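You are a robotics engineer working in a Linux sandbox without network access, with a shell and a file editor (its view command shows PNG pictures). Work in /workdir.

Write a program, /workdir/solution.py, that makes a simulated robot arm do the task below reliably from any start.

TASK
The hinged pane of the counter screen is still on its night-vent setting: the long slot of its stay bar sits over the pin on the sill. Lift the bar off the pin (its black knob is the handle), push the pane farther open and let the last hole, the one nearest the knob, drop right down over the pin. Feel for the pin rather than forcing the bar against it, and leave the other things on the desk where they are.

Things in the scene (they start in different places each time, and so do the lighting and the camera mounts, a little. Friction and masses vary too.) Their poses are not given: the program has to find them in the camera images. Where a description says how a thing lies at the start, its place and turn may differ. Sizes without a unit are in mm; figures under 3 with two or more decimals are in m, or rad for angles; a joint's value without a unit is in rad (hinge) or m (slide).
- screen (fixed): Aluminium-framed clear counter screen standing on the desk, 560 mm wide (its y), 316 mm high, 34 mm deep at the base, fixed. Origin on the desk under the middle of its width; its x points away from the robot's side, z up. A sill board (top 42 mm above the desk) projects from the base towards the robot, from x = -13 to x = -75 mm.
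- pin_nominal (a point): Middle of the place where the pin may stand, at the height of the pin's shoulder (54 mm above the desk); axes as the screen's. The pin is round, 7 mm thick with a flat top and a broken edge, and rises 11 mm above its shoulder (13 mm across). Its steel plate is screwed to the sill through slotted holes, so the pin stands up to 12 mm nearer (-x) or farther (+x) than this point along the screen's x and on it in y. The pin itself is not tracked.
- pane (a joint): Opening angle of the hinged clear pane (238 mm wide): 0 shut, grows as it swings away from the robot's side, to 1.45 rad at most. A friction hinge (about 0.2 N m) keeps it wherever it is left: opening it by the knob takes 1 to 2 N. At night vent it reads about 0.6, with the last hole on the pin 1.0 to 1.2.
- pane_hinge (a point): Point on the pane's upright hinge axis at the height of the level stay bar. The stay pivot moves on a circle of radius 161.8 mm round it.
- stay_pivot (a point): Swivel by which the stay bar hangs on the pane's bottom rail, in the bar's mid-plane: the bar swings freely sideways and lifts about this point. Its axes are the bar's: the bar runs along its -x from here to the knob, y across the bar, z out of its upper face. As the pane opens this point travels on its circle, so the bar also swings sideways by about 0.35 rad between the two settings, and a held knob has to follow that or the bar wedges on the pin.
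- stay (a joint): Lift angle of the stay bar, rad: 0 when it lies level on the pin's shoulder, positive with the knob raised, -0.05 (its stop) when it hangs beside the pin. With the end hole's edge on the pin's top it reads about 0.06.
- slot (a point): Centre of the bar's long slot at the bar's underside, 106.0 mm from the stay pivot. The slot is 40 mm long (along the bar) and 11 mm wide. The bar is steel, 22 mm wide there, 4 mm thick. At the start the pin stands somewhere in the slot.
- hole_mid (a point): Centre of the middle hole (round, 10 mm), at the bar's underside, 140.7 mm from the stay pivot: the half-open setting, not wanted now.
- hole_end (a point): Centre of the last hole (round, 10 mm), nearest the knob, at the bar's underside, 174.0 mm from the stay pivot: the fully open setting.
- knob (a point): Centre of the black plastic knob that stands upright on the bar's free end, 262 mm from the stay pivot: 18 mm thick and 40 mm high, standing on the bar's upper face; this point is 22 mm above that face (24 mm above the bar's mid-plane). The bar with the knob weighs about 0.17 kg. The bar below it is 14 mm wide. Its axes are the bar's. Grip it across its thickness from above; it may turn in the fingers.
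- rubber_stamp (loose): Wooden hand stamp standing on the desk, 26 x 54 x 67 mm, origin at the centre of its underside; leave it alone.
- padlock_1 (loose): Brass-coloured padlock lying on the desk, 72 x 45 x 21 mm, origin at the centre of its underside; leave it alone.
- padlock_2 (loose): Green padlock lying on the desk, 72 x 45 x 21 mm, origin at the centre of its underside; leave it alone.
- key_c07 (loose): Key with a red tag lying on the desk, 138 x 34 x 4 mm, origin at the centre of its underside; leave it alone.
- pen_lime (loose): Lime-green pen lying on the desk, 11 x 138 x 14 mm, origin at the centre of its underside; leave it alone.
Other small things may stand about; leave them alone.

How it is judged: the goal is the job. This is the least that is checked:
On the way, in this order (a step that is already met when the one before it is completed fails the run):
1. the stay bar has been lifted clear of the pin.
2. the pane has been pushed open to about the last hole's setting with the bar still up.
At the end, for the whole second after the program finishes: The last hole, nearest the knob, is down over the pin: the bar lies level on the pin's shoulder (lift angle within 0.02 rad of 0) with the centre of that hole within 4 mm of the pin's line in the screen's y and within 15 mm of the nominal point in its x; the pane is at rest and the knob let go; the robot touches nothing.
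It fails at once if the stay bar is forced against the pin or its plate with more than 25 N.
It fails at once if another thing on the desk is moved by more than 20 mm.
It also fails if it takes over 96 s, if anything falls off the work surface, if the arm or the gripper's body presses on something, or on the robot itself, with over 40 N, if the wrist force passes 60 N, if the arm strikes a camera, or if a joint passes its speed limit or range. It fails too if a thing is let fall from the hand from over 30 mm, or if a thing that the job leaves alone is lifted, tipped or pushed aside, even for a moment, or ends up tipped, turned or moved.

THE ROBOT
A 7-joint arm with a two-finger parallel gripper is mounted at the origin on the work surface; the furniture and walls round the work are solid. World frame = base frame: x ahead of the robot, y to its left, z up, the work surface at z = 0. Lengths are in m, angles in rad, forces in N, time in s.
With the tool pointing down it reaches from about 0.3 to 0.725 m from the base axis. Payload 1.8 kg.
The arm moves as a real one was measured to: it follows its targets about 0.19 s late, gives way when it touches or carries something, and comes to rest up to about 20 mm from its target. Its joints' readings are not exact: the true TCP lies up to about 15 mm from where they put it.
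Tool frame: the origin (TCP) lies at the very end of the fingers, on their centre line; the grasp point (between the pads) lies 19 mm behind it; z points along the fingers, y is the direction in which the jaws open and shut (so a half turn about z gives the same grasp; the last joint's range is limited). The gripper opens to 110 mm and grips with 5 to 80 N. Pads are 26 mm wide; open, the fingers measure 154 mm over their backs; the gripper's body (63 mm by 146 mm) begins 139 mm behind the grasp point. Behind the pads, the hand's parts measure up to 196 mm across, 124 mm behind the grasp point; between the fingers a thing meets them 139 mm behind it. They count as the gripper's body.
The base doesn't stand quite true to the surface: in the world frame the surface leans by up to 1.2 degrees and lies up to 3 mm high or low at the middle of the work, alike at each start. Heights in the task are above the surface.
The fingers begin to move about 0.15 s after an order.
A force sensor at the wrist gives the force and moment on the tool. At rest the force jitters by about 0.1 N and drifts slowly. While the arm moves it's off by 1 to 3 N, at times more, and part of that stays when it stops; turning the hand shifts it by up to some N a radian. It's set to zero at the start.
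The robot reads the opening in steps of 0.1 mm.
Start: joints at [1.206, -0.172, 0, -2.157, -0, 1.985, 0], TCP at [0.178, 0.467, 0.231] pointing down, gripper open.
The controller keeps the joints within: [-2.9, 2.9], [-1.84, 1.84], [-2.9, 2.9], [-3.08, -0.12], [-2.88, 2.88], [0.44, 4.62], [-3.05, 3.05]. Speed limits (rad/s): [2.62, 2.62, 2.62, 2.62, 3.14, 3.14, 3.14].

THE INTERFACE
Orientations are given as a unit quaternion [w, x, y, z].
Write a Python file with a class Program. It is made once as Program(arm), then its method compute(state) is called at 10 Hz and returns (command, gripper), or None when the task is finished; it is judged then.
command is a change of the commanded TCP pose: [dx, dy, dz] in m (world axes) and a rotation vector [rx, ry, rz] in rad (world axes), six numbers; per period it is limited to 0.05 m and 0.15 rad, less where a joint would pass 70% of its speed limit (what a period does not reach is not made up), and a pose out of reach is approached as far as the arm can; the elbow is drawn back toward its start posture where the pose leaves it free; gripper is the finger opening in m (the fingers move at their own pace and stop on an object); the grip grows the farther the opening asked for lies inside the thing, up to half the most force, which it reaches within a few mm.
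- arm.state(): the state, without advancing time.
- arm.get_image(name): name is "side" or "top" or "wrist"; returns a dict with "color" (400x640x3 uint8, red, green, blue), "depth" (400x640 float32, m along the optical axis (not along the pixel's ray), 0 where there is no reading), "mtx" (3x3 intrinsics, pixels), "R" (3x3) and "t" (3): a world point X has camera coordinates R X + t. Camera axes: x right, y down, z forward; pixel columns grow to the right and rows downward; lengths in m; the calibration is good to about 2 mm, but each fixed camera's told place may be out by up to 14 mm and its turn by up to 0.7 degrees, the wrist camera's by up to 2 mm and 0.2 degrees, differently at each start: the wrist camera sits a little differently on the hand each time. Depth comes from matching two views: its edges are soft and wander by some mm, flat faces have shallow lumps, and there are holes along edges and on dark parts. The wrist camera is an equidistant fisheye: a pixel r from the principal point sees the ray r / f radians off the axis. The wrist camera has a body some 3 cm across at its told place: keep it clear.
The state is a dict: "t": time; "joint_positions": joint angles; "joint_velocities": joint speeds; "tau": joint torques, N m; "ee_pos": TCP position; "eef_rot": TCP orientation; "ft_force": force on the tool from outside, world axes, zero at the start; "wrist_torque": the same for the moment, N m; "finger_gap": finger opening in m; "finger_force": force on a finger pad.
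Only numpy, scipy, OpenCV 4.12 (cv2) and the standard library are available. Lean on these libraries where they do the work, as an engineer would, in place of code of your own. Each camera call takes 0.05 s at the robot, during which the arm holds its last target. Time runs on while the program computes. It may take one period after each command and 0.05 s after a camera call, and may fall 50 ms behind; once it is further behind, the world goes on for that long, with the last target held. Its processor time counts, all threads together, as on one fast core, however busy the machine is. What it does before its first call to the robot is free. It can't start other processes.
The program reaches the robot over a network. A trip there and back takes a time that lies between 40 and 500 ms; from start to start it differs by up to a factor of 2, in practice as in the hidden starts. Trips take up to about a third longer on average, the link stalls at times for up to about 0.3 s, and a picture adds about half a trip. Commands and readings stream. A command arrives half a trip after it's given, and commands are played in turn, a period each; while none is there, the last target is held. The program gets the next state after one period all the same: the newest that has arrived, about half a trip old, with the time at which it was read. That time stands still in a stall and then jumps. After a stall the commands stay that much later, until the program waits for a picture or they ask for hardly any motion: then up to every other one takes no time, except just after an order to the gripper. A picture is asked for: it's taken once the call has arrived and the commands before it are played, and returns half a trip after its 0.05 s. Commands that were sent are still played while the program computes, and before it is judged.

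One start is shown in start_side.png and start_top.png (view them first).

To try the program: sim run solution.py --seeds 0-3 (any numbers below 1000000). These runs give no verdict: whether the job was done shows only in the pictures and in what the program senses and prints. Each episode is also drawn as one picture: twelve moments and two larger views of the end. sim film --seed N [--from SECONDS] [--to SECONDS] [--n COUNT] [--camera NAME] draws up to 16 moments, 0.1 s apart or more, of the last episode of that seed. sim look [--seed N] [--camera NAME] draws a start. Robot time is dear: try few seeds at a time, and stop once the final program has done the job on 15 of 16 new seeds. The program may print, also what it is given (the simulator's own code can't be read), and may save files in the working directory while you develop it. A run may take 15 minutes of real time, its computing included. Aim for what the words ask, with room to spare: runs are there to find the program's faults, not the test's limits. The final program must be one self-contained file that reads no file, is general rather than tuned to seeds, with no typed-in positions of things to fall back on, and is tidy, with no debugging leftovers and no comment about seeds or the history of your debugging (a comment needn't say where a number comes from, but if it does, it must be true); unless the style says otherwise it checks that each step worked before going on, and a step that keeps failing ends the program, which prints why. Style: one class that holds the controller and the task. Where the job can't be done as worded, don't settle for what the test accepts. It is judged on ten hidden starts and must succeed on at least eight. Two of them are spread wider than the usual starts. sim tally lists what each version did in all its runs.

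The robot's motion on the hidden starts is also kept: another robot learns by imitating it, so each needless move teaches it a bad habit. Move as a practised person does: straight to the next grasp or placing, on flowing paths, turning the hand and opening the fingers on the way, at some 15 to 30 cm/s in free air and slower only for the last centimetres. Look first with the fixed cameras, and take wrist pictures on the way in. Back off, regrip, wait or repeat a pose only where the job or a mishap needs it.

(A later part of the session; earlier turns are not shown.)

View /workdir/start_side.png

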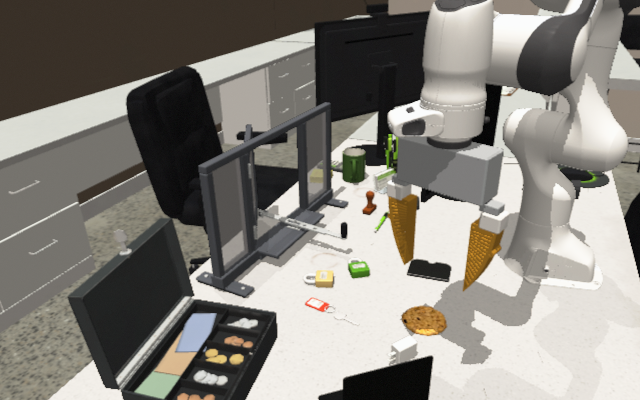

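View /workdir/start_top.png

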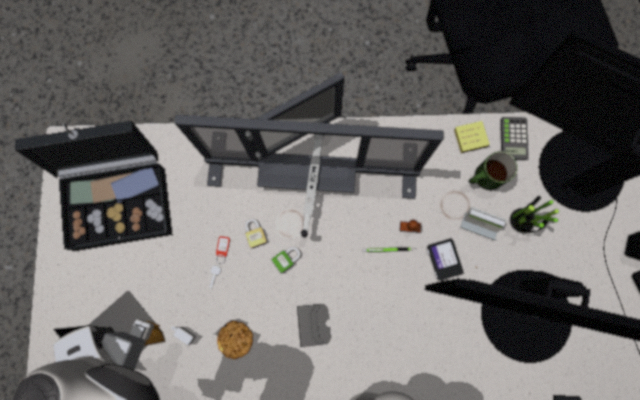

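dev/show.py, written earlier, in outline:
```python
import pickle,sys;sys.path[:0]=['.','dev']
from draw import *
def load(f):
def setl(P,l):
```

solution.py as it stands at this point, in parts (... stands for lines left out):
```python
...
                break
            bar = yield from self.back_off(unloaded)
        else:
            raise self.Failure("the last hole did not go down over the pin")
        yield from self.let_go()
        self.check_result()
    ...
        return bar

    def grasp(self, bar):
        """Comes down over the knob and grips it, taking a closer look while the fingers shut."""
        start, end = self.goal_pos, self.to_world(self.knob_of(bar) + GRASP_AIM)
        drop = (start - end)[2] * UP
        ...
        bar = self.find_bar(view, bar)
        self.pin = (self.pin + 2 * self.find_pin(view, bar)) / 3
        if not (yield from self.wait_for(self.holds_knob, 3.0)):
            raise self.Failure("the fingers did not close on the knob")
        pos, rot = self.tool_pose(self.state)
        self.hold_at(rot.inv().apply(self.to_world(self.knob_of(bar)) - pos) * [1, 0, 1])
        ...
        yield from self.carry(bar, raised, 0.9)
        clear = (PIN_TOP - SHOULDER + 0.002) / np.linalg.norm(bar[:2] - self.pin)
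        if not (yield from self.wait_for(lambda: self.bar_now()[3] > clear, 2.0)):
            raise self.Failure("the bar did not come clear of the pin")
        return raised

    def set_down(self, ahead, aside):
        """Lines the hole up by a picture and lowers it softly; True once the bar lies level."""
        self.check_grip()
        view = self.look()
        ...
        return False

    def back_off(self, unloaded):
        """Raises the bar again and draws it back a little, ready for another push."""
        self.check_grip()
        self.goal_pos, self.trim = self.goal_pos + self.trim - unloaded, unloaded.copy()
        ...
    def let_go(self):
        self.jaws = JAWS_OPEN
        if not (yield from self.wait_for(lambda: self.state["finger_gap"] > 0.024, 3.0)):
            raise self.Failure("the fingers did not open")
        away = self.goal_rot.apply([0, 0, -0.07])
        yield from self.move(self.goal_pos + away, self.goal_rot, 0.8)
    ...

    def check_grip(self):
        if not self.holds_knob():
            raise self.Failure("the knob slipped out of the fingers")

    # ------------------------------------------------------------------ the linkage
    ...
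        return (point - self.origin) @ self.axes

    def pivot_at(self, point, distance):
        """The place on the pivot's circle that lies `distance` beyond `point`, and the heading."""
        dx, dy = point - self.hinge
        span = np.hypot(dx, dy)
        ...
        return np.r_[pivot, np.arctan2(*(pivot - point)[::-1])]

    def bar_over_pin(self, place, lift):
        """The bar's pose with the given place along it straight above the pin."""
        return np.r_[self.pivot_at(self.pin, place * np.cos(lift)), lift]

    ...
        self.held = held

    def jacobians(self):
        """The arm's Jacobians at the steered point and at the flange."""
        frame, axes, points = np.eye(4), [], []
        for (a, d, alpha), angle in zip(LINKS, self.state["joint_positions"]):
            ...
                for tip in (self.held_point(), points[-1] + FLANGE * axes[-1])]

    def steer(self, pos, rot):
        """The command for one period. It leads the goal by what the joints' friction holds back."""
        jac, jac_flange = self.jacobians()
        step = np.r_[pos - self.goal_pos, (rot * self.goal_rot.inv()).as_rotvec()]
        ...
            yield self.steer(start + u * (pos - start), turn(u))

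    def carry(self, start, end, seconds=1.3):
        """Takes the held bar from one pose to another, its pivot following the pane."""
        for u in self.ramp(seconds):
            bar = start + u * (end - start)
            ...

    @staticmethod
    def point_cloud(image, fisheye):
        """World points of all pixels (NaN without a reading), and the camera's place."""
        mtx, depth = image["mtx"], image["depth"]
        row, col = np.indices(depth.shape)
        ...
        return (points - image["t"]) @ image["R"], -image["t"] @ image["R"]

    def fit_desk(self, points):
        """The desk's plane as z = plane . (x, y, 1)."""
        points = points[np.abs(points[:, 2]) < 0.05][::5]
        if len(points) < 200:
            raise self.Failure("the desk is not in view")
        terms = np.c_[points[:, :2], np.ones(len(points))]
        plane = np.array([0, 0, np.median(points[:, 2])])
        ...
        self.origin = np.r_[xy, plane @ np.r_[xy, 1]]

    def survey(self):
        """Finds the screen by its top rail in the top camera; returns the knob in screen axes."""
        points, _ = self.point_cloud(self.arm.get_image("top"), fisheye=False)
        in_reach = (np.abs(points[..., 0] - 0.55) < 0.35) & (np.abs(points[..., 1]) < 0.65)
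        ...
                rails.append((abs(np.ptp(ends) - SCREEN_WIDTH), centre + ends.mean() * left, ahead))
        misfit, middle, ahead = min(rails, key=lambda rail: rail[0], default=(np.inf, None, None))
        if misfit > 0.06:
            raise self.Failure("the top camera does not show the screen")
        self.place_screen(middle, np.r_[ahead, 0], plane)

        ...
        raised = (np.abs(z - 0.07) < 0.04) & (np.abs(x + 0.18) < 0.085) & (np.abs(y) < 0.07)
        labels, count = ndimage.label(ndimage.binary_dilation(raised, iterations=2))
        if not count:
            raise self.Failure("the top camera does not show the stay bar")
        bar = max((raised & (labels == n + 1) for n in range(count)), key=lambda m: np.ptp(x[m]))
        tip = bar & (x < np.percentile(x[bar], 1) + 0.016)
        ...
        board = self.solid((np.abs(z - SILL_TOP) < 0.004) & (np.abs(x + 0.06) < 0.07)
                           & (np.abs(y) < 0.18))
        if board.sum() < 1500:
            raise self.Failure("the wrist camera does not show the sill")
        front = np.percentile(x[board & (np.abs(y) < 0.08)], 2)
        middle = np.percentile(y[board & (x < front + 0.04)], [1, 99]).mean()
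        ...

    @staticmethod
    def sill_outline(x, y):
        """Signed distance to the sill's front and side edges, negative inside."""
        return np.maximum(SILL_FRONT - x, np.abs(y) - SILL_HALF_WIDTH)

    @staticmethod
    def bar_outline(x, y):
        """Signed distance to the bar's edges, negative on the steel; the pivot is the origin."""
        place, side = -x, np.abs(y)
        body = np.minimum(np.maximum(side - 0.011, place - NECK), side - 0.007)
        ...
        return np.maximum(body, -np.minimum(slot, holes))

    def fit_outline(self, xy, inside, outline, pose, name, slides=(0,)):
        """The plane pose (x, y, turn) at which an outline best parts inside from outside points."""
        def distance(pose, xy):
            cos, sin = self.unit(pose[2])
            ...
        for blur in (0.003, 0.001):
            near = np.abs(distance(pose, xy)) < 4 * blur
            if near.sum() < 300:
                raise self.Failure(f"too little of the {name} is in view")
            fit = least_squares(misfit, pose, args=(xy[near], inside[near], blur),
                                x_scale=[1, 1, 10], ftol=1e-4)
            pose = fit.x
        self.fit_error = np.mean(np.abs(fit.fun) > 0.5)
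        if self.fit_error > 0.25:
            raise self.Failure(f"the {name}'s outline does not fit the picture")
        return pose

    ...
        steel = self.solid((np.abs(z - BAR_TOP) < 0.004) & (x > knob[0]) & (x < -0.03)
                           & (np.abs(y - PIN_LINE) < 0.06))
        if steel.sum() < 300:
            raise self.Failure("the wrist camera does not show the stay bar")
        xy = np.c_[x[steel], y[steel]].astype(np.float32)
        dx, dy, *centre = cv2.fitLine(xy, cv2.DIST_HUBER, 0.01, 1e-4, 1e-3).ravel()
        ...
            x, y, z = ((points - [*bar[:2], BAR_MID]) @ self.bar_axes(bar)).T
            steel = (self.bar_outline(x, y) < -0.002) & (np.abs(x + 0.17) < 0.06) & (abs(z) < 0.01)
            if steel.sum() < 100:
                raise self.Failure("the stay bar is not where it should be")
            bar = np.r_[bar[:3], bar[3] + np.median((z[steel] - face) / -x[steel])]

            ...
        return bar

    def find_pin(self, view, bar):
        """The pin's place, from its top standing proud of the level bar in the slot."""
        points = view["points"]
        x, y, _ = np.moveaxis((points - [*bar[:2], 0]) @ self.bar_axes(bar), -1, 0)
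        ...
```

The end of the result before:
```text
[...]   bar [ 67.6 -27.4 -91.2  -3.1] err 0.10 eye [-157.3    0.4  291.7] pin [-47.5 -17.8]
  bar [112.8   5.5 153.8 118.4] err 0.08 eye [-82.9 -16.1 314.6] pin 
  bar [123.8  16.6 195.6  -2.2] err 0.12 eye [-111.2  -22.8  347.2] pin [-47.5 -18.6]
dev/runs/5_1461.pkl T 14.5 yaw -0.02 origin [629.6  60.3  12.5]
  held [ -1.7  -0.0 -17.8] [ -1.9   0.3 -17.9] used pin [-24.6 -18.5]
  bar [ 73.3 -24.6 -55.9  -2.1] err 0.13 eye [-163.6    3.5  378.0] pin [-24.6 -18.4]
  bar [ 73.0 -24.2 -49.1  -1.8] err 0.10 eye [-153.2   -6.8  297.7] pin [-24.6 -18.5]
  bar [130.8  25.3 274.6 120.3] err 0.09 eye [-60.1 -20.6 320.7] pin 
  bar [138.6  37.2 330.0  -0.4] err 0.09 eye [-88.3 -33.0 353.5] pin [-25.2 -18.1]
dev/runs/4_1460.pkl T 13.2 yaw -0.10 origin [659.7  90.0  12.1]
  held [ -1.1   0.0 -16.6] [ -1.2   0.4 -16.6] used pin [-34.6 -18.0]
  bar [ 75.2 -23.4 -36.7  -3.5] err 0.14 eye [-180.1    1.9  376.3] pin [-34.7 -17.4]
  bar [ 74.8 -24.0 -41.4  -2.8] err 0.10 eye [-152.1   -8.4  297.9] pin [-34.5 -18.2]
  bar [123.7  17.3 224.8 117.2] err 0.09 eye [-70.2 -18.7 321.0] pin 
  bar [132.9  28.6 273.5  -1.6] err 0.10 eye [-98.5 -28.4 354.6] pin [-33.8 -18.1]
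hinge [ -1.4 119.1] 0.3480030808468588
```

```bash
cd /workdir; mkdir -p dev/tops; cat > dev/cap2.py <<'E'
import pickle, os
class Program:
    def __init__(s, arm): s.arm=arm
    def compute(s, st):
        f='/workdir/dev/tops/%d.pkl'%os.getpid()
        pickle.dump({'st':st,'top':s.arm.get_image('top')},open(f,'wb')); print(f)
E
sim run dev/cap2.py --seeds 10-29 | grep -E "^seed|tops" | paste - - | awk '{print $2,$4,$NF}' | tee dev/tops.txt
cat > dev/sv.py <<'E'
import pickle,glob,sys,time;sys.path.insert(0,'.')
from solution import *
np.set_printoptions(precision=3,suppress=True,linewidth=200)
class Arm:
    def __init__(s,d): s.d=d
    def state(s): return s.d['st']
    def get_image(s,n): return s.d[n]
ims=[]
for line in open('dev/tops.txt'):
    if '/tops/' not in line: continue
    sd,_,f=line.split()
    d=pickle.load(open(f,'rb')); P=Program(Arm(d)); t=time.time()
    im=d['top']['color'][...,::-1].copy()
    try:
        k=P.survey(); t=time.time()-t; W=P.to_world([*k,.08])
        pts,_=P.point_cloud(d['top'],False); m=(pts[...,2]>.15)&(pts[...,0]<.48)&(pts[...,0]>.15)&(pts[...,1]<.1)
        m=ndimage.binary_opening(m,np.ones((3,3))); q=pts[m]; i=q[:,1].argmax()
        print(sd,k,P.origin,'yaw %.2f'%np.arctan2(P.axes[1,0],P.axes[0,0]),W,'%.2f'%t,'tall',q[i])
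        for X in(W,P.to_world([0,0,.316]),P.to_world([-.075,.123,.042]),P.to_world([-.075,-.123,.042])):
            c=d['top']['mtx']@(d['top']['R']@X+d['top']['t']); cv2.circle(im,tuple(int(v) for v in c[:2]/c[2]),5,(0,0,255),2)
    except Program.Failure as e: print(sd,e)
    ims.append(cv2.resize(im,(400,250),interpolation=cv2.INTER_AREA))
cv2.imwrite('dev/a.png',np.vstack([np.hstack(ims[i:i+4]) for i in range(0,20,4)]))
E
python3 dev/sv.py
```

View /workdir/dev/a.png

```text
10: (1.79 /workdir/dev/tops/1575.pkl
11: (1.87 /workdir/dev/tops/1578.pkl
12: (2.1 /workdir/dev/tops/1577.pkl
13: (2.1 /workdir/dev/tops/1576.pkl
14: (1.92 /workdir/dev/tops/1607.pkl
15: (2.04 /workdir/dev/tops/1609.pkl
16: (1.92 /workdir/dev/tops/1613.pkl
17: (1.97 /workdir/dev/tops/1616.pkl
18: (1.97 /workdir/dev/tops/1639.pkl
19: (2.11 /workdir/dev/tops/1642.pkl
20: (2.11 /workdir/dev/tops/1645.pkl
21: (1.85 /workdir/dev/tops/1648.pkl
22: (1.9 /workdir/dev/tops/1671.pkl
23: (1.95 /workdir/dev/tops/1674.pkl
24: (1.84 /workdir/dev/tops/1677.pkl
25: (2.11 /workdir/dev/tops/1680.pkl
26: (2.08 /workdir/dev/tops/1703.pkl
27: (1.93 /workdir/dev/tops/1706.pkl
28: (1.89 /workdir/dev/tops/1709.pkl
29: (2.04 /workdir/dev/tops/1717.pkl
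10: [-0.185  0.001] [ 0.64   0.07  -0.007] yaw -0.09 [0.456 0.087 0.072] 0.03 tall [ 0.314 -0.143  0.185]
11: [-0.18   0.001] [0.563 0.144 0.001] yaw -0.11 [0.384 0.166 0.08 ] 0.03 tall [ 0.295 -0.144  0.349]
12: [-0.178  0.   ] [ 0.591  0.159 -0.002] yaw -0.08 [0.413 0.174 0.075] 0.03 tall [ 0.309 -0.135  0.155]
13: [-0.177  0.007] [0.631 0.096 0.013] yaw -0.06 [0.454 0.113 0.089] 0.02 tall [ 0.324 -0.133  0.168]
14: [-0.185 -0.003] [0.598 0.132 0.004] yaw 0.09 [0.414 0.113 0.083] 0.02 tall [ 0.309 -0.131  0.334]
15: [-0.178  0.007] [0.609 0.104 0.001] yaw -0.11 [0.433 0.13  0.08 ] 0.03 tall [ 0.313 -0.138  0.353]
16: [-0.191  0.003] [0.609 0.027 0.005] yaw -0.04 [0.418 0.039 0.084] 0.02 tall [ 0.302 -0.151  0.354]
17: [-0.189  0.002] [ 0.588  0.12  -0.009] yaw -0.05 [0.399 0.133 0.069] 0.02 tall [ 0.302 -0.136  0.29 ]
18: [-0.182  0.003] [0.588 0.161 0.003] yaw -0.10 [0.406 0.181 0.081] 0.02 tall [ 0.316 -0.132  0.171]
19: [-0.181  0.001] [ 0.642  0.172 -0.003] yaw -0.10 [0.461 0.191 0.075] 0.03 tall [ 0.323 -0.133  0.195]
20: [-0.183 -0.01 ] [0.619 0.048 0.018] yaw 0.01 [0.436 0.038 0.097] 0.02 tall [ 0.309 -0.155  0.355]
21: [-0.181 -0.   ] [0.612 0.079 0.02 ] yaw -0.10 [0.43  0.097 0.097] 0.02 tall [ 0.325 -0.133  0.159]
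22: [-0.183  0.01 ] [0.631 0.051 0.011] yaw 0.03 [0.447 0.055 0.089] 0.02 tall [ 0.303 -0.148  0.356]
23: [-0.179 -0.006] [0.606 0.079 0.002] yaw -0.01 [0.427 0.075 0.08 ] 0.03 tall [ 0.309 -0.15   0.17 ]
24: [-0.189  0.008] [ 0.618  0.087 -0.003] yaw -0.07 [0.429 0.108 0.076] 0.02 tall [ 0.304 -0.13   0.357]
25: [-0.189 -0.007] [ 0.6    0.076 -0.011] yaw 0.01 [0.411 0.067 0.068] 0.03 tall [ 0.303 -0.145  0.3  ]
26: [-0.187  0.004] [ 0.608  0.109 -0.004] yaw 0.04 [0.42  0.106 0.075] 0.03 tall [ 0.296 -0.14   0.199]
27: [-0.184 -0.001] [0.641 0.046 0.003] yaw -0.04 [0.456 0.052 0.082] 0.03 tall [ 0.32  -0.148  0.296]
28: [-0.179 -0.001] [0.621 0.111 0.011] yaw 0.01 [0.441 0.108 0.089] 0.03 tall [ 0.311 -0.129  0.363]
29: [-0.192  0.007] [ 0.625  0.142 -0.002] yaw -0.04 [0.433 0.157 0.077] 0.03 tall [ 0.31  -0.143  0.312]
```

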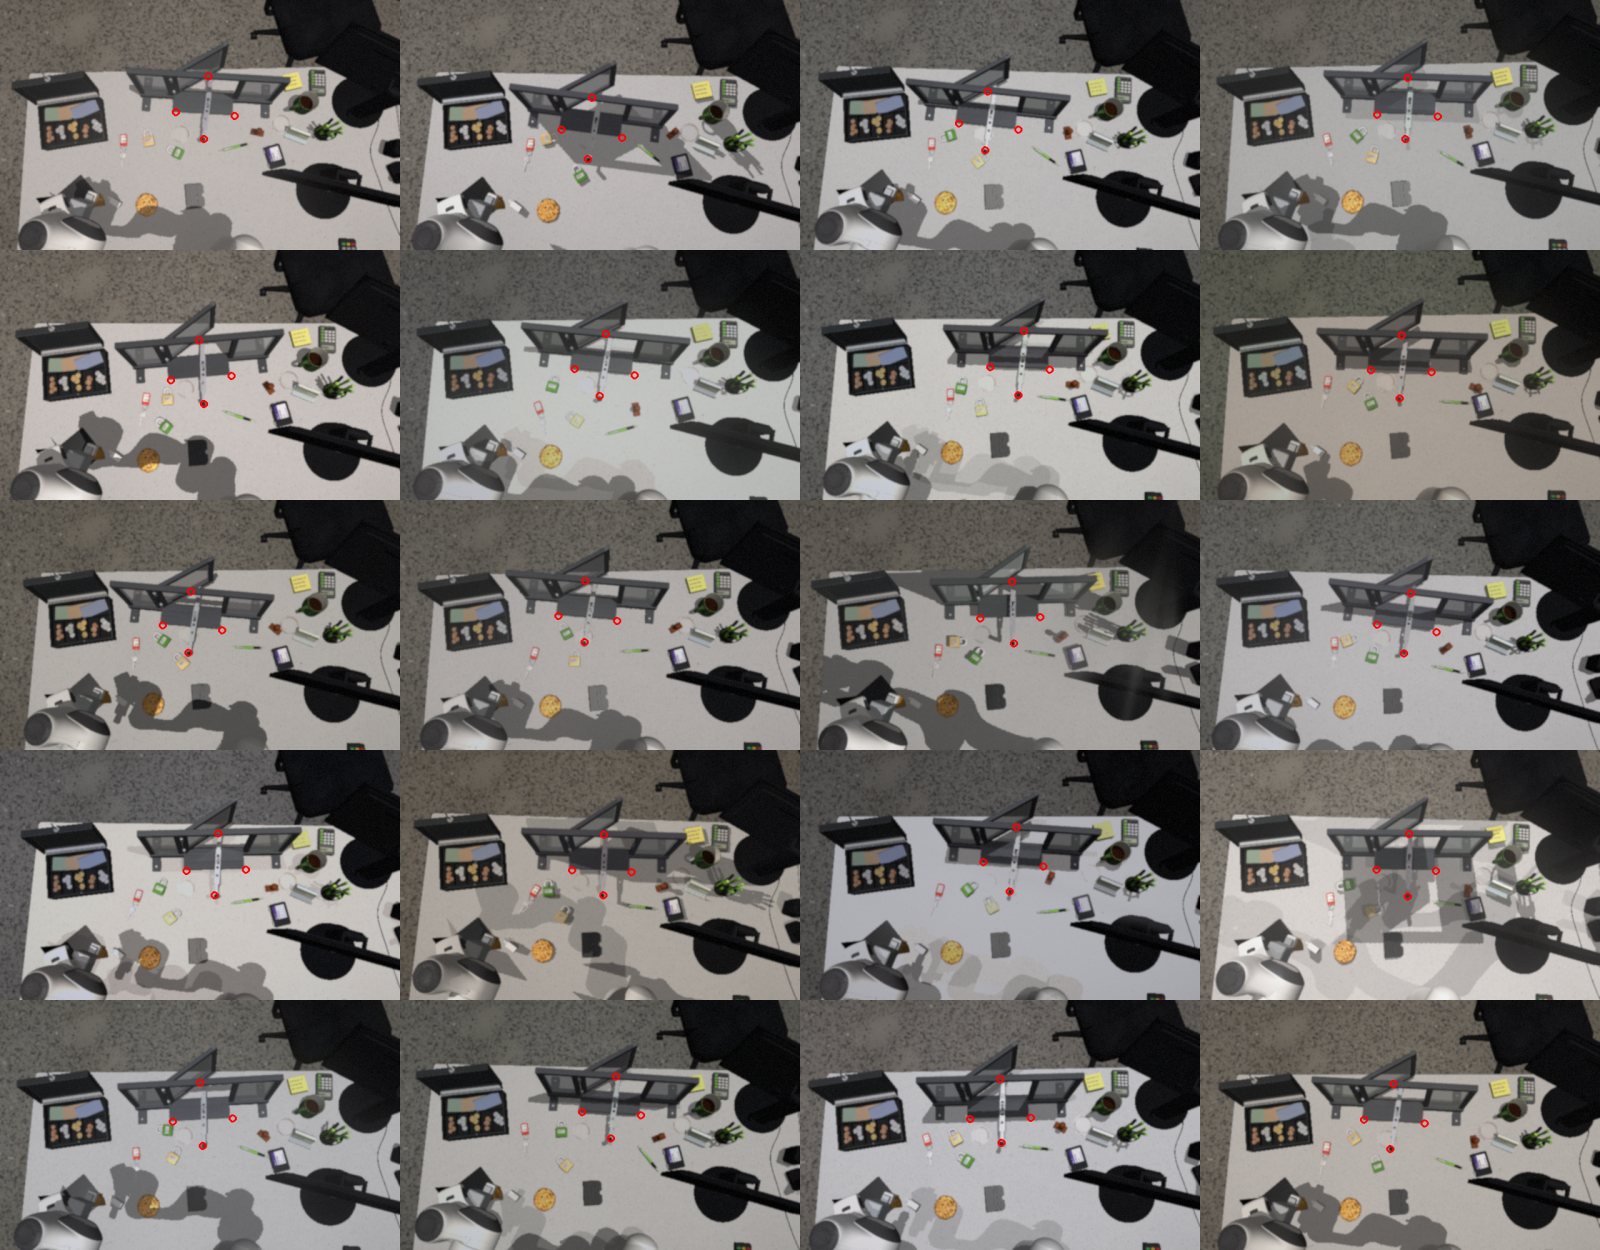

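```bash
cd /workdir; cat > solution.py <<'E'
"""Moves a pane's stay bar from its night-vent slot to its last hole.

The top camera finds the screen and the knob roughly; wrist depth pictures then fix the sill,
the bar and the pin. The bar is lifted by its knob, the pane is pushed open, and the hole is
lined up and lowered softly. If it lands on the pin's top, it is slid on until it catches.

Lengths are in m. Screen axes have x away from the robot and z up from the desk. A bar pose
in them is (x and y of its pivot, heading, lift angle). A step that fails for good raises
RuntimeError, which ends the program with the reason.
"""
import cv2
import numpy as np
from scipy import ndimage
from scipy.optimize import least_squares
from scipy.spatial.transform import Rotation, Slerp

UP = np.array([0.0, 0.0, 1.0])

# The screen's dimensions, in its own axes
RAIL_TOP, SCREEN_WIDTH = 0.316, 0.560
SILL_TOP, SILL_FRONT, SILL_HALF_WIDTH = 0.042, -0.075, 0.123
SHOULDER, PIN_TOP = 0.054, 0.065
PIN_LINE = -0.018                 # only centres the search windows; the pin itself is measured
HINGE, HINGE_RADIUS = np.array([-0.002, 0.119]), 0.1618

# The bar's dimensions; places along it are distances from its pivot
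BAR_MID, BAR_TOP, KNOB_RISE = 0.056, 0.058, 0.024
SLOT, HOLE_MID, HOLE_END, NECK, KNOB = 0.106, 0.1407, 0.174, 0.210, 0.262
LIFT_ON_PIN = (PIN_TOP - SHOULDER) / HOLE_END

# The arm: modified Denavit-Hartenberg rows (a, d, alpha), its springs, and the dry friction
# (N m) that is made up for in the three joints that set the hand's reach and height
LINKS = [(0, 0.333, 0), (0, 0, -np.pi / 2), (0, 0.316, np.pi / 2), (0.0825, 0, np.pi / 2),
         (-0.0825, 0.384, -np.pi / 2), (0, 0, np.pi / 2), (0.088, 0, np.pi / 2)]
FLANGE = 0.107
JOINT_STIFFNESS = np.diag([40.0, 30, 50, 25, 35, 25, 10])
FLANGE_STIFFNESS = np.diag([400.0, 400, 400, 15, 15, 15])
JOINT_FRICTION = np.array([0, 0.95, 0, 0.72, 0, 0.62, 0])

# The hand, in tool axes
GRASP_POINT = np.array([0, 0, -0.019])
CAMERA_POS = np.array([0.07853, -0.00598, -0.22068])
CAMERA_ROT = Rotation.from_rotvec([-0.1854, -0.1861, 1.5618])

# Motion
PERIOD = 0.1
TRAVEL_SPEED = 0.19               # m/s, on average
HOVER_HEIGHT = 0.172
HAND_LEAN = 0.22                  # rad away from the screen, to keep the camera clear of it
GRASP_AIM = np.array([-0.005, 0.002, 0])      # allows for the hand's drift on the way down
JAWS_OPEN, JAWS_SHUT = 0.050, 0.015           # a light grip, so that the knob can turn
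LIFT_CLEAR, LIFT_AIM = 0.17, 0.11             # rad, before and after pushing the pane open

# Setting the bar down
LOWER_RATE = 0.05                 # rad/s
MOST_LEAD = 0.04                  # rad that the goal may lie below the bar, which caps the force
TOUCH_FORCE, RUB_FORCE, MOST_DRAG = 2.5, 0.7, 4.0     # N
GIVE = 0.0015                     # m/s per N with which the hand yields to the pin's flank
SLIDE_SPEED = 0.006               # m/s
AIMS = [(0, 0), (-0.004, 0), (-0.003, 0.004), (-0.003, -0.004),       # (ahead, aside) for each try
        (-0.004, 0.007), (-0.004, -0.007)]


class Program:
    def __init__(self, arm):
        self.arm = arm
        self.state = arm.state()
        self.jaws = self.state["finger_gap"]
        self.held = GRASP_POINT                    # the steered point, in tool axes
        self.sent_pos, self.sent_rot = self.tool_pose()
        self.goal_pos, self.goal_rot = self.held_point(), self.sent_rot
        self.trim = np.zeros(3)                    # makes up for the arm's standing offset
        self.slip = np.zeros(7)                    # the way each joint last turned, -1 to 1
        self.origin = self.axes = None             # the screen's frame
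        self.pin = None
        self.hinge = HINGE
        self.steps = self.task()

    def compute(self, state):
        self.state = state
        try:
            return next(self.steps, None)
        except RuntimeError as why:
            print("Stopped:", why)
            return None

    # ------------------------------------------------------------------ the task

    def task(self):
        knob = self.insist(self.survey)
        for _ in range(3):
            bar = yield from self.approach(knob)
            if (yield from self.grasp(bar)):
                break
            knob = self.knob_of(bar)[:2]
        else:
            raise RuntimeError("the fingers did not close on the knob")

        bar = yield from self.lift()
        unloaded = self.trim
        for ahead, aside in AIMS:
            yield from self.carry(bar, self.bar_over_pin(HOLE_END + ahead, LIFT_AIM), 1.3)
            if (yield from self.set_down(ahead, aside)):
                break
            bar = yield from self.back_off(unloaded)
        else:
            raise RuntimeError("the last hole did not go down over the pin")

        yield from self.let_go()
        self.insist(self.check_result)

    def approach(self, knob):
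        """Goes to above the knob and measures the bar and the pin from there."""
        self.jaws = JAWS_OPEN
        above = np.r_[self.to_world([*knob, 0])[:2], HOVER_HEIGHT]
        seconds = max(0.8, np.linalg.norm(above - self.goal_pos) / TRAVEL_SPEED)
        yield from self.move(above, self.hand_rotation(0, 0), seconds)
        bar, self.pin = self.insist(self.see_level_bar, knob)
        yield from self.take_bearings()
        return bar

    def grasp(self, bar):
        """Comes down over the knob and grips it, taking a closer look while the fingers shut."""
        knob = self.knob_of(bar)
        start, end = self.goal_pos, self.to_world(knob + GRASP_AIM)
        drop = (start - end)[2] * UP
        turn = self.turn_to(self.hand_rotation(*bar[2:]))
        for u in self.ramp(1.1):
            yield self.steer(end + drop * (1 - u) + (start - end - drop) * (1 - u) ** 2, turn(u))
        self.jaws = JAWS_SHUT
        yield self.stay()
        try:
            bar, pin = self.see_level_bar(knob[:2])
            self.pin = (self.pin + 2 * pin) / 3
        except RuntimeError:
            pass        # from this low the pin may lie outside the picture; the first look stands
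        if not (yield from self.wait_for(self.holds_knob, 2.5)):
            return False
        pos, rot = self.tool_pose()
        self.hold_at(rot.inv().apply(self.to_world(self.knob_of(bar)) - pos) * [1, 0, 1])
        yield from self.take_bearings()
        return True

    def lift(self):
        bar = self.bar_now()
        raised = np.r_[bar[:3], LIFT_CLEAR]
        yield from self.carry(bar, raised, 0.9)
        clear = (PIN_TOP - SHOULDER + 0.002) / np.linalg.norm(bar[:2] - self.pin)
        yield from self.wait_until_above(clear)
        return raised

    def set_down(self, ahead, aside):
        """Lines the hole up by a picture and lowers it softly; True once the bar lies level."""
        self.check_grip()
        self.insist(self.see_held_bar)
        yield from self.take_bearings()
        free = np.array(self.state["ft_force"])
        aim = self.bar_over_pin(HOLE_END + ahead, 0)
        along, across, _ = (self.axes @ self.bar_axes(aim)).T

        def arc(lift):
            return self.to_world(self.knob_of(np.r_[aim[:3], lift]))

        lift = top = self.bar_now()[3]
        offset = aside * across
        astray = self.goal_pos - arc(top) - offset
        caught = False
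        for _ in range(60):
            now, felt = self.bar_now()[3], self.state["ft_force"] - free
            if now < 0.008:
                return True
            if not caught and felt[2] > TOUCH_FORCE and abs(now - LIFT_ON_PIN) < 0.015:
                caught = yield from self.feel_for_hole(along, free)
                if not caught:
                    return False
                lift = top = self.bar_of(self.to_screen(self.goal_pos))[3]
                offset, astray = self.goal_pos - arc(lift), np.zeros(3)
                continue
            if now < LIFT_ON_PIN:
                rub = felt * [1, 1, 0]
                offset = offset + GIVE * PERIOD * (rub - rub.clip(-RUB_FORCE, RUB_FORCE))
            lowest = max(now - MOST_LEAD, min(now - 0.02, -0.008))
            lift = min(lift, max(lift - LOWER_RATE * PERIOD, lowest))
            lined_up = self.ease(min(1, (top - lift) / 0.035))
            yield self.steer(arc(lift) + offset + astray * (1 - lined_up),
                             self.hand_rotation(aim[2], lift))
        return False

    def feel_for_hole(self, along, free):
        """Slides the bar lightly over the pin's top; True once the hole catches."""
        landed = self.held_point()
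        yield from self.move(np.r_[self.goal_pos[:2], landed[2] - 0.003], self.goal_rot, 0.3)
        for _ in range(35):
            here = self.held_point()
            if here[2] < landed[2] - 0.0015:
                eased = np.r_[(here - 0.002 * along)[:2], self.goal_pos[2]]
                yield from self.move(eased, self.goal_rot, 0.4)
                return True
            if (here - landed) @ along > 0.007:
                return False
            dragging = (free - self.state["ft_force"]) @ along > MOST_DRAG
            velocity = (0 if dragging else SLIDE_SPEED) * along - 0.001 * UP
            yield self.steer(self.goal_pos + velocity * PERIOD, self.goal_rot)
        return False

    def back_off(self, unloaded):
        """Raises the bar again and draws it back a little, ready for another push."""
        self.check_grip()
        self.goal_pos, self.trim = self.goal_pos + self.trim - unloaded, unloaded
        for place in (HOLE_END + 0.002, HOLE_END - 0.022):
            bar = self.bar_over_pin(place, LIFT_AIM)
            knob = self.to_world(self.knob_of(bar))
            yield from self.move(knob, self.hand_rotation(*bar[2:]), 0.7)
        yield from self.wait_until_above(LIFT_ON_PIN + 0.01)
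        return bar

    def let_go(self):
        self.jaws = JAWS_OPEN
        if not (yield from self.wait_for(lambda: self.state["finger_gap"] > 0.02, 3.0)):
            raise RuntimeError("the fingers did not open")
        yield from self.move(self.goal_pos + self.goal_rot.apply(-0.07 * UP), self.goal_rot, 0.7)

    def check_result(self):
        bar = self.find_bar(self.look(), self.bar_over_pin(HOLE_END, 0))
        miss = np.linalg.norm(bar[:2] - HOLE_END * self.unit(bar[2]) - self.pin)
        figures = f"{miss * 1e3:.1f} mm between centres, lift {bar[3]:.3f} rad"
        if miss > 0.004 or abs(bar[3]) > 0.02:
            raise RuntimeError(f"the last hole is not down over the pin ({figures})")
        print(f"Done: the last hole is down over the pin ({figures}).")

    def holds_knob(self):
        return 0.011 < self.state["finger_gap"] < 0.021 and self.state["finger_force"] > 3

    def check_grip(self):
        if not self.holds_knob():
            raise RuntimeError("the knob slipped out of the fingers")

    def wait_until_above(self, lift):
        if not (yield from self.wait_for(lambda: self.bar_now()[3] > lift, 2.5)):
            raise RuntimeError("the bar did not come clear of the pin")
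        self.check_grip()

    @staticmethod
    def insist(measure, *args):
        """Gives a measurement three pictures to succeed on."""
        for _ in range(2):
            try:
                return measure(*args)
            except RuntimeError as why:
                print("Looking again:", why)
        return measure(*args)

    # ------------------------------------------------------------------ the linkage

    @staticmethod
    def unit(angle):
        return np.array([np.cos(angle), np.sin(angle)])

    @staticmethod
    def bar_axes(bar):
        return Rotation.from_euler("ZY", bar[2:]).as_matrix()

    def to_world(self, point):
        return self.origin + np.asarray(point) @ self.axes.T

    def to_screen(self, point):
        return (point - self.origin) @ self.axes

    def pivot_at(self, point, distance):
        """The place on the pivot's circle that lies `distance` beyond `point`, and the heading."""
        dx, dy = point - self.hinge
        span = np.hypot(dx, dy)
        cosine = (span ** 2 + HINGE_RADIUS ** 2 - distance ** 2) / (2 * span * HINGE_RADIUS)
        angle = np.arctan2(dy, dx) + np.arccos(np.clip(cosine, -1, 1))
        pivot = self.hinge + HINGE_RADIUS * self.unit(angle)
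        return np.r_[pivot, np.arctan2(pivot[1] - point[1], pivot[0] - point[0])]

    def bar_over_pin(self, place, lift):
        """The bar's pose with the given place along it straight above the pin."""
        return np.r_[self.pivot_at(self.pin, place * np.cos(lift)), lift]

    def knob_of(self, bar):
        return np.r_[bar[:2], BAR_MID] + self.bar_axes(bar) @ [-KNOB, 0, KNOB_RISE]

    def bar_of(self, knob):
        radius, rise = np.hypot(KNOB, KNOB_RISE), knob[2] - BAR_MID
        lift = np.arcsin(rise / radius) - np.arctan2(KNOB_RISE, KNOB)
        return np.r_[self.pivot_at(knob[:2], np.sqrt(radius ** 2 - rise ** 2)), lift]

    def bar_now(self):
        return self.bar_of(self.to_screen(self.held_point()))

    def hand_rotation(self, heading, lift):
        """The hand's orientation that goes with a bar pose."""
        turn = Rotation.from_euler("ZYX", [heading, lift - HAND_LEAN, np.pi])
        return Rotation.from_matrix(self.axes) * turn

    # ------------------------------------------------------------------ motion

    def tool_pose(self):
        quaternion = np.roll(self.state["eef_rot"], -1)
        return np.array(self.state["ee_pos"]), Rotation.from_quat(quaternion)

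    def held_point(self):
        pos, rot = self.tool_pose()
        return pos + rot.apply(self.held)

    def hold_at(self, held):
        """Steers another point of the hand from now on, without moving the hand."""
        self.goal_pos = self.goal_pos + self.goal_rot.apply(held - self.held)
        self.held = held

    def jacobians(self):
        """The arm's Jacobians at the steered point and at the flange."""
        frame, axes, points = np.eye(4), [], []
        for (a, d, alpha), angle in zip(LINKS, self.state["joint_positions"]):
            link = np.eye(4)
            link[:3, :3] = Rotation.from_euler("XZ", [alpha, angle]).as_matrix()
            link[:3, 3] = a, -d * np.sin(alpha), d * np.cos(alpha)
            frame = frame @ link
            axes.append(frame[:3, 2])
            points.append(frame[:3, 3])
        axes, points = np.array(axes), np.array(points)
        return [np.hstack([np.cross(axes, tip - points), axes]).T
                for tip in (self.held_point(), points[-1] + FLANGE * axes[-1])]

    def steer(self, pos, rot):
        """The command for one period. It leads the goal by what the joints' friction holds back."""
        jac, jac_flange = self.jacobians()
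        step = np.r_[pos - self.goal_pos, (rot * self.goal_rot.inv()).as_rotvec()]
        turns = np.insert(np.linalg.solve(np.delete(jac, 2, axis=1), step), 2, 0)   # elbow still
        self.slip = np.clip(self.slip + np.clip(turns / 0.001, -0.8, 0.8), -1, 1)
        stiffness = JOINT_STIFFNESS + jac_flange.T @ FLANGE_STIFFNESS @ jac_flange
        lead = jac @ np.linalg.solve(stiffness, JOINT_FRICTION * self.slip)
        self.goal_pos, self.goal_rot = pos, rot

        new_rot = Rotation.from_rotvec(lead[3:]) * rot
        new_pos = pos + self.trim + lead[:3] - new_rot.apply(self.held)
        command = np.r_[new_pos - self.sent_pos, (new_rot * self.sent_rot.inv()).as_rotvec()]
        self.sent_pos, self.sent_rot = new_pos, new_rot
        return command, self.jaws

    def stay(self):
        return self.steer(self.goal_pos, self.goal_rot)

    def at_rest(self):
        return np.linalg.norm(self.jacobians()[0][:3] @ self.state["joint_velocities"]) < 0.01

    def take_bearings(self):
        """Once the hand is at rest, books its distance from the goal as a standing offset."""
        yield self.stay()
        yield from self.wait_for(self.at_rest, 1.0)
        here = self.held_point()
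        self.goal_pos, self.trim = here, self.trim + self.goal_pos - here

    @staticmethod
    def ease(u):
        return u * u * (3 - 2 * u)

    def ramp(self, seconds):
        return self.ease(np.linspace(0, 1, round(seconds / PERIOD) + 1)[1:])

    def turn_to(self, rot):
        return Slerp([0, 1], Rotation.concatenate([self.goal_rot, rot]))

    def move(self, pos, rot, seconds):
        start, turn = self.goal_pos, self.turn_to(rot)
        for u in self.ramp(seconds):
            yield self.steer(start + u * (pos - start), turn(u))

    def carry(self, start, end, seconds):
        """Takes the held bar from one pose to another, its pivot following the pane."""
        for u in self.ramp(seconds):
            bar = start + u * (end - start)
            spoke = bar[:2] - self.hinge
            bar[:2] = self.hinge + HINGE_RADIUS * spoke / np.linalg.norm(spoke)
            yield self.steer(self.to_world(self.knob_of(bar)), self.hand_rotation(*bar[2:]))

    def wait_for(self, condition, seconds):
        for _ in range(round(seconds / PERIOD)):
            if condition():
                return True
            yield self.stay()
        return condition()

    # ------------------------------------------------------------------ vision

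    def survey(self):
        """Finds the screen by its top rail in the top camera; returns the knob in screen axes."""
        points, _ = self.point_cloud(self.arm.get_image("top"), fisheye=False)
        in_reach = (np.abs(points[..., 0] - 0.55) < 0.35) & (np.abs(points[..., 1]) < 0.65)
        plane = self.fit_desk(points[in_reach])
        height = points[..., 2] - points[..., :2] @ plane[:2] - plane[2]

        rails = []
        for patch in self.patches(in_reach & (np.abs(height - RAIL_TOP) < 0.012), 200):
            xy = points[patch][:, :2]
            centre, left = self.fit_line(xy)
            left *= np.sign(left[1])
            ahead = np.array([left[1], -left[0]])
            on_line = np.abs((xy - centre) @ ahead) < 0.015
            if on_line.any():
                ends = np.percentile((xy[on_line] - centre) @ left, [0.2, 99.8])
                rails.append((abs(np.ptp(ends) - SCREEN_WIDTH), centre + ends.mean() * left, ahead))
        misfit, middle, ahead = min(rails, key=lambda rail: rail[0], default=(np.inf, None, None))
        if misfit > 0.06:
            raise RuntimeError("the top camera does not show the screen")
        self.place_screen(middle, np.r_[ahead, 0], plane)

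        x, y, z = np.moveaxis(self.to_screen(points), -1, 0)
        raised = (np.abs(z - 0.07) < 0.04) & (np.abs(x + 0.18) < 0.085) & (np.abs(y) < 0.06)
        bar = max(self.patches(raised, 50), key=lambda patch: np.ptp(x[patch]), default=None)
        if bar is None:
            raise RuntimeError("the top camera does not show the stay bar")
        tip = bar & (x < np.percentile(x[bar], 1) + 0.016)
        return np.array([np.median(x[tip]), np.median(y[tip])])

    def look(self):
        """Takes a wrist picture and fixes the screen's frame by the desk and the sill's outline."""
        image = self.arm.get_image("wrist")
        world, eye = self.point_cloud(image, fisheye=True)
        x, y, _ = np.moveaxis(self.to_screen(world), -1, 0)
        plane = self.fit_desk(world[(np.abs(x + 0.17) < 0.13) & (np.abs(y) < 0.27)])
        self.place_screen(self.origin[:2], self.axes[:, 0], plane)

        points = self.to_screen(world)
        x, y, z = np.moveaxis(points, -1, 0)
        level = (np.abs(z - SILL_TOP) < 0.004) & (np.abs(x + 0.06) < 0.07) & (np.abs(y) < 0.18)
        board = np.any(self.patches(self.solid(level), 1000), axis=0)
        if not np.any(board & (np.abs(y) < 0.08)):
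            raise RuntimeError("the wrist camera does not show the sill")
        front = np.percentile(x[board & (np.abs(y) < 0.08)], 2)
        middle = np.percentile(y[board & (x < front + 0.04)], [1, 99]).mean()

        near = ((np.abs(x - front - 0.01) < 0.05) & (np.abs(y - middle) < 0.17)
                & (z < SILL_TOP + 0.004))
        xy = self.onto_level(points[near], self.to_screen(eye), SILL_TOP)
        used = (xy[:, 0] < front + 0.045) & (np.abs(xy[:, 1] - middle - PIN_LINE) > 0.035)
        pose = self.fit_outline("sill", self.sill_outline, [[front - SILL_FRONT, middle, 0]],
                                xy[used], z[near][used] > SILL_TOP - 0.015)
        self.place_screen(self.to_world([*pose[:2], 0])[:2],
                          self.axes[:, :2] @ self.unit(pose[2]), plane)

        # The hand's pose comes from the picture, since the state is read at another moment.
        rot = Rotation.from_matrix(image["R"].T) * CAMERA_ROT.inv()
        return {"points": self.to_screen(world), "eye": self.to_screen(eye),
                "tool": (eye - rot.apply(CAMERA_POS), rot)}

    def see_level_bar(self, knob):
        """The pose of the bar as it lies in its slot, and the pin's place, given a rough knob."""
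        view = self.look()
        x, y, z = np.moveaxis(view["points"], -1, 0)
        steel = self.solid((np.abs(z - BAR_TOP) < 0.004) & (x > knob[0] + 0.03) & (x < -0.03)
                           & (np.abs(y - PIN_LINE) < 0.05))
        if steel.sum() < 300:
            raise RuntimeError("the wrist camera does not show the stay bar")
        centre, along = self.fit_line(np.c_[x[steel], y[steel]])
        along *= np.sign(along[0])
        pivot = centre + ((knob - centre) @ along + KNOB) * along
        bar = self.find_bar(view, np.r_[pivot, np.arctan2(along[1], along[0]), 0])
        return bar, self.find_pin(view, bar)

    def see_held_bar(self):
        """Fits the hinge and the knob's place in the hand to a picture of the raised bar."""
        view = self.look()
        pos, rot = view["tool"]
        bar = self.find_bar(view, self.bar_of(self.to_screen(pos + rot.apply(self.held))))
        spoke = bar[:2] - HINGE
        self.hinge = bar[:2] - HINGE_RADIUS * spoke / np.linalg.norm(spoke)
        self.hold_at(rot.inv().apply(self.to_world(self.knob_of(bar)) - pos))

    def find_bar(self, view, bar):
        """Refines a guess of the bar's pose from the height of its face and its outline."""
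        points = view["points"]
        points = points[(np.abs(points[..., 1] - PIN_LINE) < 0.08) & (points[..., 2] < 0.13)]
        face = BAR_TOP - BAR_MID
        for slides in (np.arange(-0.03, 0.025, 0.003), [0]):
            x, y, z = ((points - [*bar[:2], BAR_MID]) @ self.bar_axes(bar)).T
            steel = ((self.bar_outline(x, y) < -0.002) & (np.abs(x + 0.17) < 0.06)
                     & (np.abs(z) < 0.01))
            if steel.sum() < 100:
                raise RuntimeError("the stay bar is not where it should be")
            bar = np.r_[bar[:3], bar[3] + np.median((z[steel] - face) / -x[steel])]

            pivot, axes = np.r_[bar[:2], BAR_MID], self.bar_axes(bar)
            local = (points - pivot) @ axes
            xy, z = self.onto_level(local, (view["eye"] - pivot) @ axes, face), local[:, 2]
            used = np.all(np.abs(xy + [0.16, 0]) < [0.07, 0.022], axis=1) & (z < face + 0.004)
            shift = self.fit_outline("stay bar", self.bar_outline, [[s, 0, 0] for s in slides],
                                     xy[used], z[used] > face - 0.007)
            bar = bar + [*axes[:2, :2] @ shift[:2], shift[2], 0]
        return bar

    def find_pin(self, view, bar):
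        """The pin's place, from its top standing proud of the level bar in the slot."""
        points = view["points"]
        x, y, _ = np.moveaxis((points - [*bar[:2], 0]) @ self.bar_axes(bar), -1, 0)
        slot = (np.abs(x + SLOT) < 0.024) & (np.abs(y) < 0.008) & (points[..., 2] < PIN_TOP + 0.01)
        proud = np.where(slot, points[..., 2] - BAR_TOP - 0.0015, 0).clip(0)
        labels, count = ndimage.label(proud > 0)
        volumes = ndimage.sum_labels(proud, labels, np.arange(count + 1))
        top = labels == volumes.argmax()
        if volumes.max() < 0.02 or top[:3].any():
            raise RuntimeError("the whole pin is not to be seen in the slot")
        xy = self.onto_level(points[top], view["eye"], PIN_TOP)
        return np.average(xy, axis=0, weights=proud[top])

    def fit_outline(self, name, outline, guesses, xy, inside):
        """The plane pose (x, y, turn) at which an outline best parts inside from outside points."""
        def distance(pose, xy):
            cos, sin = self.unit(pose[2])
            return outline(*((xy - pose[:2]) @ [[cos, -sin], [sin, cos]]).T)

        def misfit(pose, xy, inside, blur):
            return 0.5 - 0.5 * np.tanh(distance(pose, xy) / blur) - inside

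        pose = min(guesses, key=lambda guess: np.sum(misfit(guess, xy, inside, 0.002) ** 2))
        for blur in (0.003, 0.001):
            near = np.abs(distance(pose, xy)) < 4 * blur
            if near.sum() < 300:
                raise RuntimeError(f"too little of the {name} is in view")
            fit = least_squares(misfit, pose, args=(xy[near], inside[near], blur),
                                x_scale=[1, 1, 10], ftol=1e-4)
            pose = fit.x
        if np.mean(np.abs(fit.fun) > 0.5) > 0.22:
            raise RuntimeError(f"the {name}'s outline does not fit the picture")
        return pose

    @staticmethod
    def sill_outline(x, y):
        """Signed distance to the sill's front and side edges, negative inside."""
        return np.maximum(SILL_FRONT - x, np.abs(y) - SILL_HALF_WIDTH)

    @staticmethod
    def bar_outline(x, y):
        """Signed distance to the bar's edges, negative on the steel; the pivot is the origin."""
        place, side = -x, np.abs(y)
        body = np.minimum(np.maximum(side - 0.011, place - NECK), side - 0.007)
        slot = np.maximum(np.abs(place - SLOT) - 0.020, side - 0.0055)
        holes = np.minimum(np.hypot(place - HOLE_MID, y), np.hypot(place - HOLE_END, y)) - 0.005
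        return np.maximum(body, -np.minimum(slot, holes))

    def place_screen(self, xy, ahead, plane):
        """Sets the screen's frame on the desk's plane."""
        up = np.r_[-plane[:2], 1] / np.linalg.norm(np.r_[plane[:2], 1])
        left = np.cross(up, ahead)
        left /= np.linalg.norm(left)
        self.axes = np.c_[np.cross(left, up), left, up]
        self.origin = np.r_[xy, plane @ np.r_[xy, 1]]

    @staticmethod
    def point_cloud(image, fisheye):
        """World points of all pixels (NaN without a reading), and the camera's place."""
        mtx, depth = image["mtx"], image["depth"]
        row, col = np.indices(depth.shape)
        x, y = (col - mtx[0, 2]) / mtx[0, 0], (row - mtx[1, 2]) / mtx[1, 1]
        if fisheye:
            angle = np.hypot(x, y) + 1e-9
            x, y = x * np.tan(angle) / angle, y * np.tan(angle) / angle
        depth = np.where(depth > 0, depth, np.nan)
        points = np.dstack([x * depth, y * depth, depth])
        return (points - image["t"]) @ image["R"], -image["t"] @ image["R"]

    @staticmethod
    def fit_desk(points):
        """The desk's plane as z = plane . (x, y, 1)."""
        points = points[np.abs(points[:, 2]) < 0.05][::5]
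        if len(points) < 200:
            raise RuntimeError("the desk is not in view")
        terms = np.c_[points[:, :2], np.ones(len(points))]
        plane = np.array([0, 0, np.median(points[:, 2])])
        for band in (0.015, 0.008, 0.005, 0.003):
            near = np.abs(points[:, 2] - terms @ plane) < band
            plane = np.linalg.lstsq(terms[near], points[near, 2], rcond=None)[0]
        return plane

    @staticmethod
    def fit_line(xy):
        """A point on the line that most of the points follow, and its direction."""
        line = cv2.fitLine(xy.astype(np.float32), cv2.DIST_WELSCH, 0.01, 1e-4, 1e-3).ravel()
        return line[2:].astype(float), line[:2].astype(float)

    @staticmethod
    def patches(mask, least):
        """The mask's connected parts of at least `least` pixels, small gaps bridged."""
        labels, _ = ndimage.label(ndimage.binary_dilation(mask, iterations=2))
        sizes = np.bincount(labels[mask], minlength=1)
        return [mask & (labels == label) for label in np.flatnonzero(sizes >= least)]

    @staticmethod
    def solid(mask):
        """The mask without the thin fringes that soft depth edges leave in it."""
        return ndimage.binary_opening(mask, np.ones((3, 3)))

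    @staticmethod
    def onto_level(points, eye, height):
        """The x and y at which the sight lines through the points reach a height."""
        rays = points - eye
        return eye[:2] + rays[:, :2] * (height - eye[2]) / rays[:, 2:]
E
cat > dev/replay.py <<'E'
# re-run perception on all stored pictures, with perturbed coarse guesses
import sys,glob,time;sys.path[:0]=['.','dev']
from show import *
rng=np.random.default_rng(0)
class Arm:
    def state(s): return s.st
    def get_image(s,n): return s.img
for f in sorted(glob.glob('dev/runs/*')):
    log,pics,_=load(f); A=Arm(); A.st=log[0]['st']; out=[]
    for trial in range(6):
        P=Program(A); A.img=pics[0]['img']; k=P.survey()
        if trial: P.place_screen(P.origin[:2]+rng.choice([-1,1],2)*.018,Rotation.from_euler('z',rng.choice([-.025,.025])).apply(P.axes[:,0]),np.zeros(3)); k=k+rng.choice([-1,1],2)*.012
        A.img=pics[1]['img']
        try: b,pin=P.see_level_bar(k); out.append(np.r_[b[:3],pin])
        except RuntimeError as e: print(f,trial,e)
    out=np.array(out)*1e3; print(f,out[0],np.ptp(out,axis=0))
E
sed -i 's/Program.Failure/RuntimeError/' dev/sv.py; python3 dev/sv.py | cut -c1-60; python3 dev/replay.py
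sed -i "s/q=P.onto_plane.*/A=P.bar_axes(b);pv=np.r_[b[:2],BAR_MID];q=P.onto_level((np.array([[*P.pin,PIN_TOP]])-pv)@A,(v['eye']-pv)@A,.002)[0]/; /q=(q-\[/d" dev/draw.py
```

```text
10: [-0.185  0.001] [ 0.64   0.07  -0.007] yaw -0.09 [0.456 
11: [-0.18   0.001] [0.563 0.144 0.001] yaw -0.11 [0.384 0.1
12: [-0.178  0.   ] [ 0.591  0.159 -0.002] yaw -0.08 [0.413 
13: [-0.177  0.007] [0.631 0.096 0.013] yaw -0.06 [0.454 0.1
14: [-0.185 -0.003] [0.598 0.132 0.004] yaw 0.09 [0.414 0.11
15: [-0.178  0.007] [0.609 0.104 0.001] yaw -0.11 [0.433 0.1
16: [-0.191  0.003] [0.609 0.027 0.005] yaw -0.04 [0.418 0.0
17: [-0.189  0.002] [ 0.588  0.12  -0.009] yaw -0.05 [0.399 
18: [-0.182  0.003] [0.588 0.161 0.003] yaw -0.10 [0.406 0.1
19: [-0.181  0.001] [ 0.642  0.172 -0.003] yaw -0.10 [0.461 
20: [-0.183 -0.01 ] [0.619 0.048 0.018] yaw 0.01 [0.436 0.03
21: [-0.181 -0.   ] [0.612 0.079 0.02 ] yaw -0.10 [0.43  0.0
22: [-0.183  0.01 ] [0.631 0.051 0.011] yaw 0.03 [0.447 0.05
23: [-0.179 -0.006] [0.606 0.079 0.002] yaw -0.01 [0.427 0.0
24: [-0.189  0.008] [ 0.618  0.087 -0.003] yaw -0.07 [0.429 
25: [-0.189 -0.007] [ 0.6    0.076 -0.011] yaw 0.01 [0.411 0
26: [-0.187  0.004] [ 0.608  0.109 -0.004] yaw 0.04 [0.42  0
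27: [-0.184 -0.001] [0.641 0.046 0.003] yaw -0.04 [0.456 0.0
28: [-0.179 -0.001] [0.621 0.111 0.011] yaw 0.01 [0.441 0.10
29: [-0.192  0.007] [ 0.625  0.142 -0.002] yaw -0.04 [0.433 
dev/runs/0_1236.pkl [ 71.2 -25.9 -63.3 -29.8 -18.3] [0.0 0.1 0.2 0.0 0.0]
dev/runs/1_1322.pkl [ 69.9 -27.0 -76.7 -32.8 -18.0] [0.0 0.1 0.1 0.0 0.1]
dev/runs/2_1325.pkl [ 74.2 -23.6 -44.0 -46.4 -18.5] [0.0 0.2 0.8 0.0 0.1]
dev/runs/3_1321.pkl [ 68.5 -26.9 -86.7 -37.2 -18.3] [0.0 0.2 0.3 0.0 0.1]
dev/runs/4_1460.pkl [ 75.2 -23.4 -36.7 -34.7 -17.4] [0.0 0.2 0.5 0.0 0.2]
dev/runs/5_1461.pkl [ 73.3 -24.6 -55.9 -24.6 -18.4] [0.0 0.3 0.5 0.0 0.3]
dev/runs/6_1462.pkl [ 68.3 -27.2 -87.5 -46.9 -17.6] [0.0 0.0 0.2 0.0 0.0]
```

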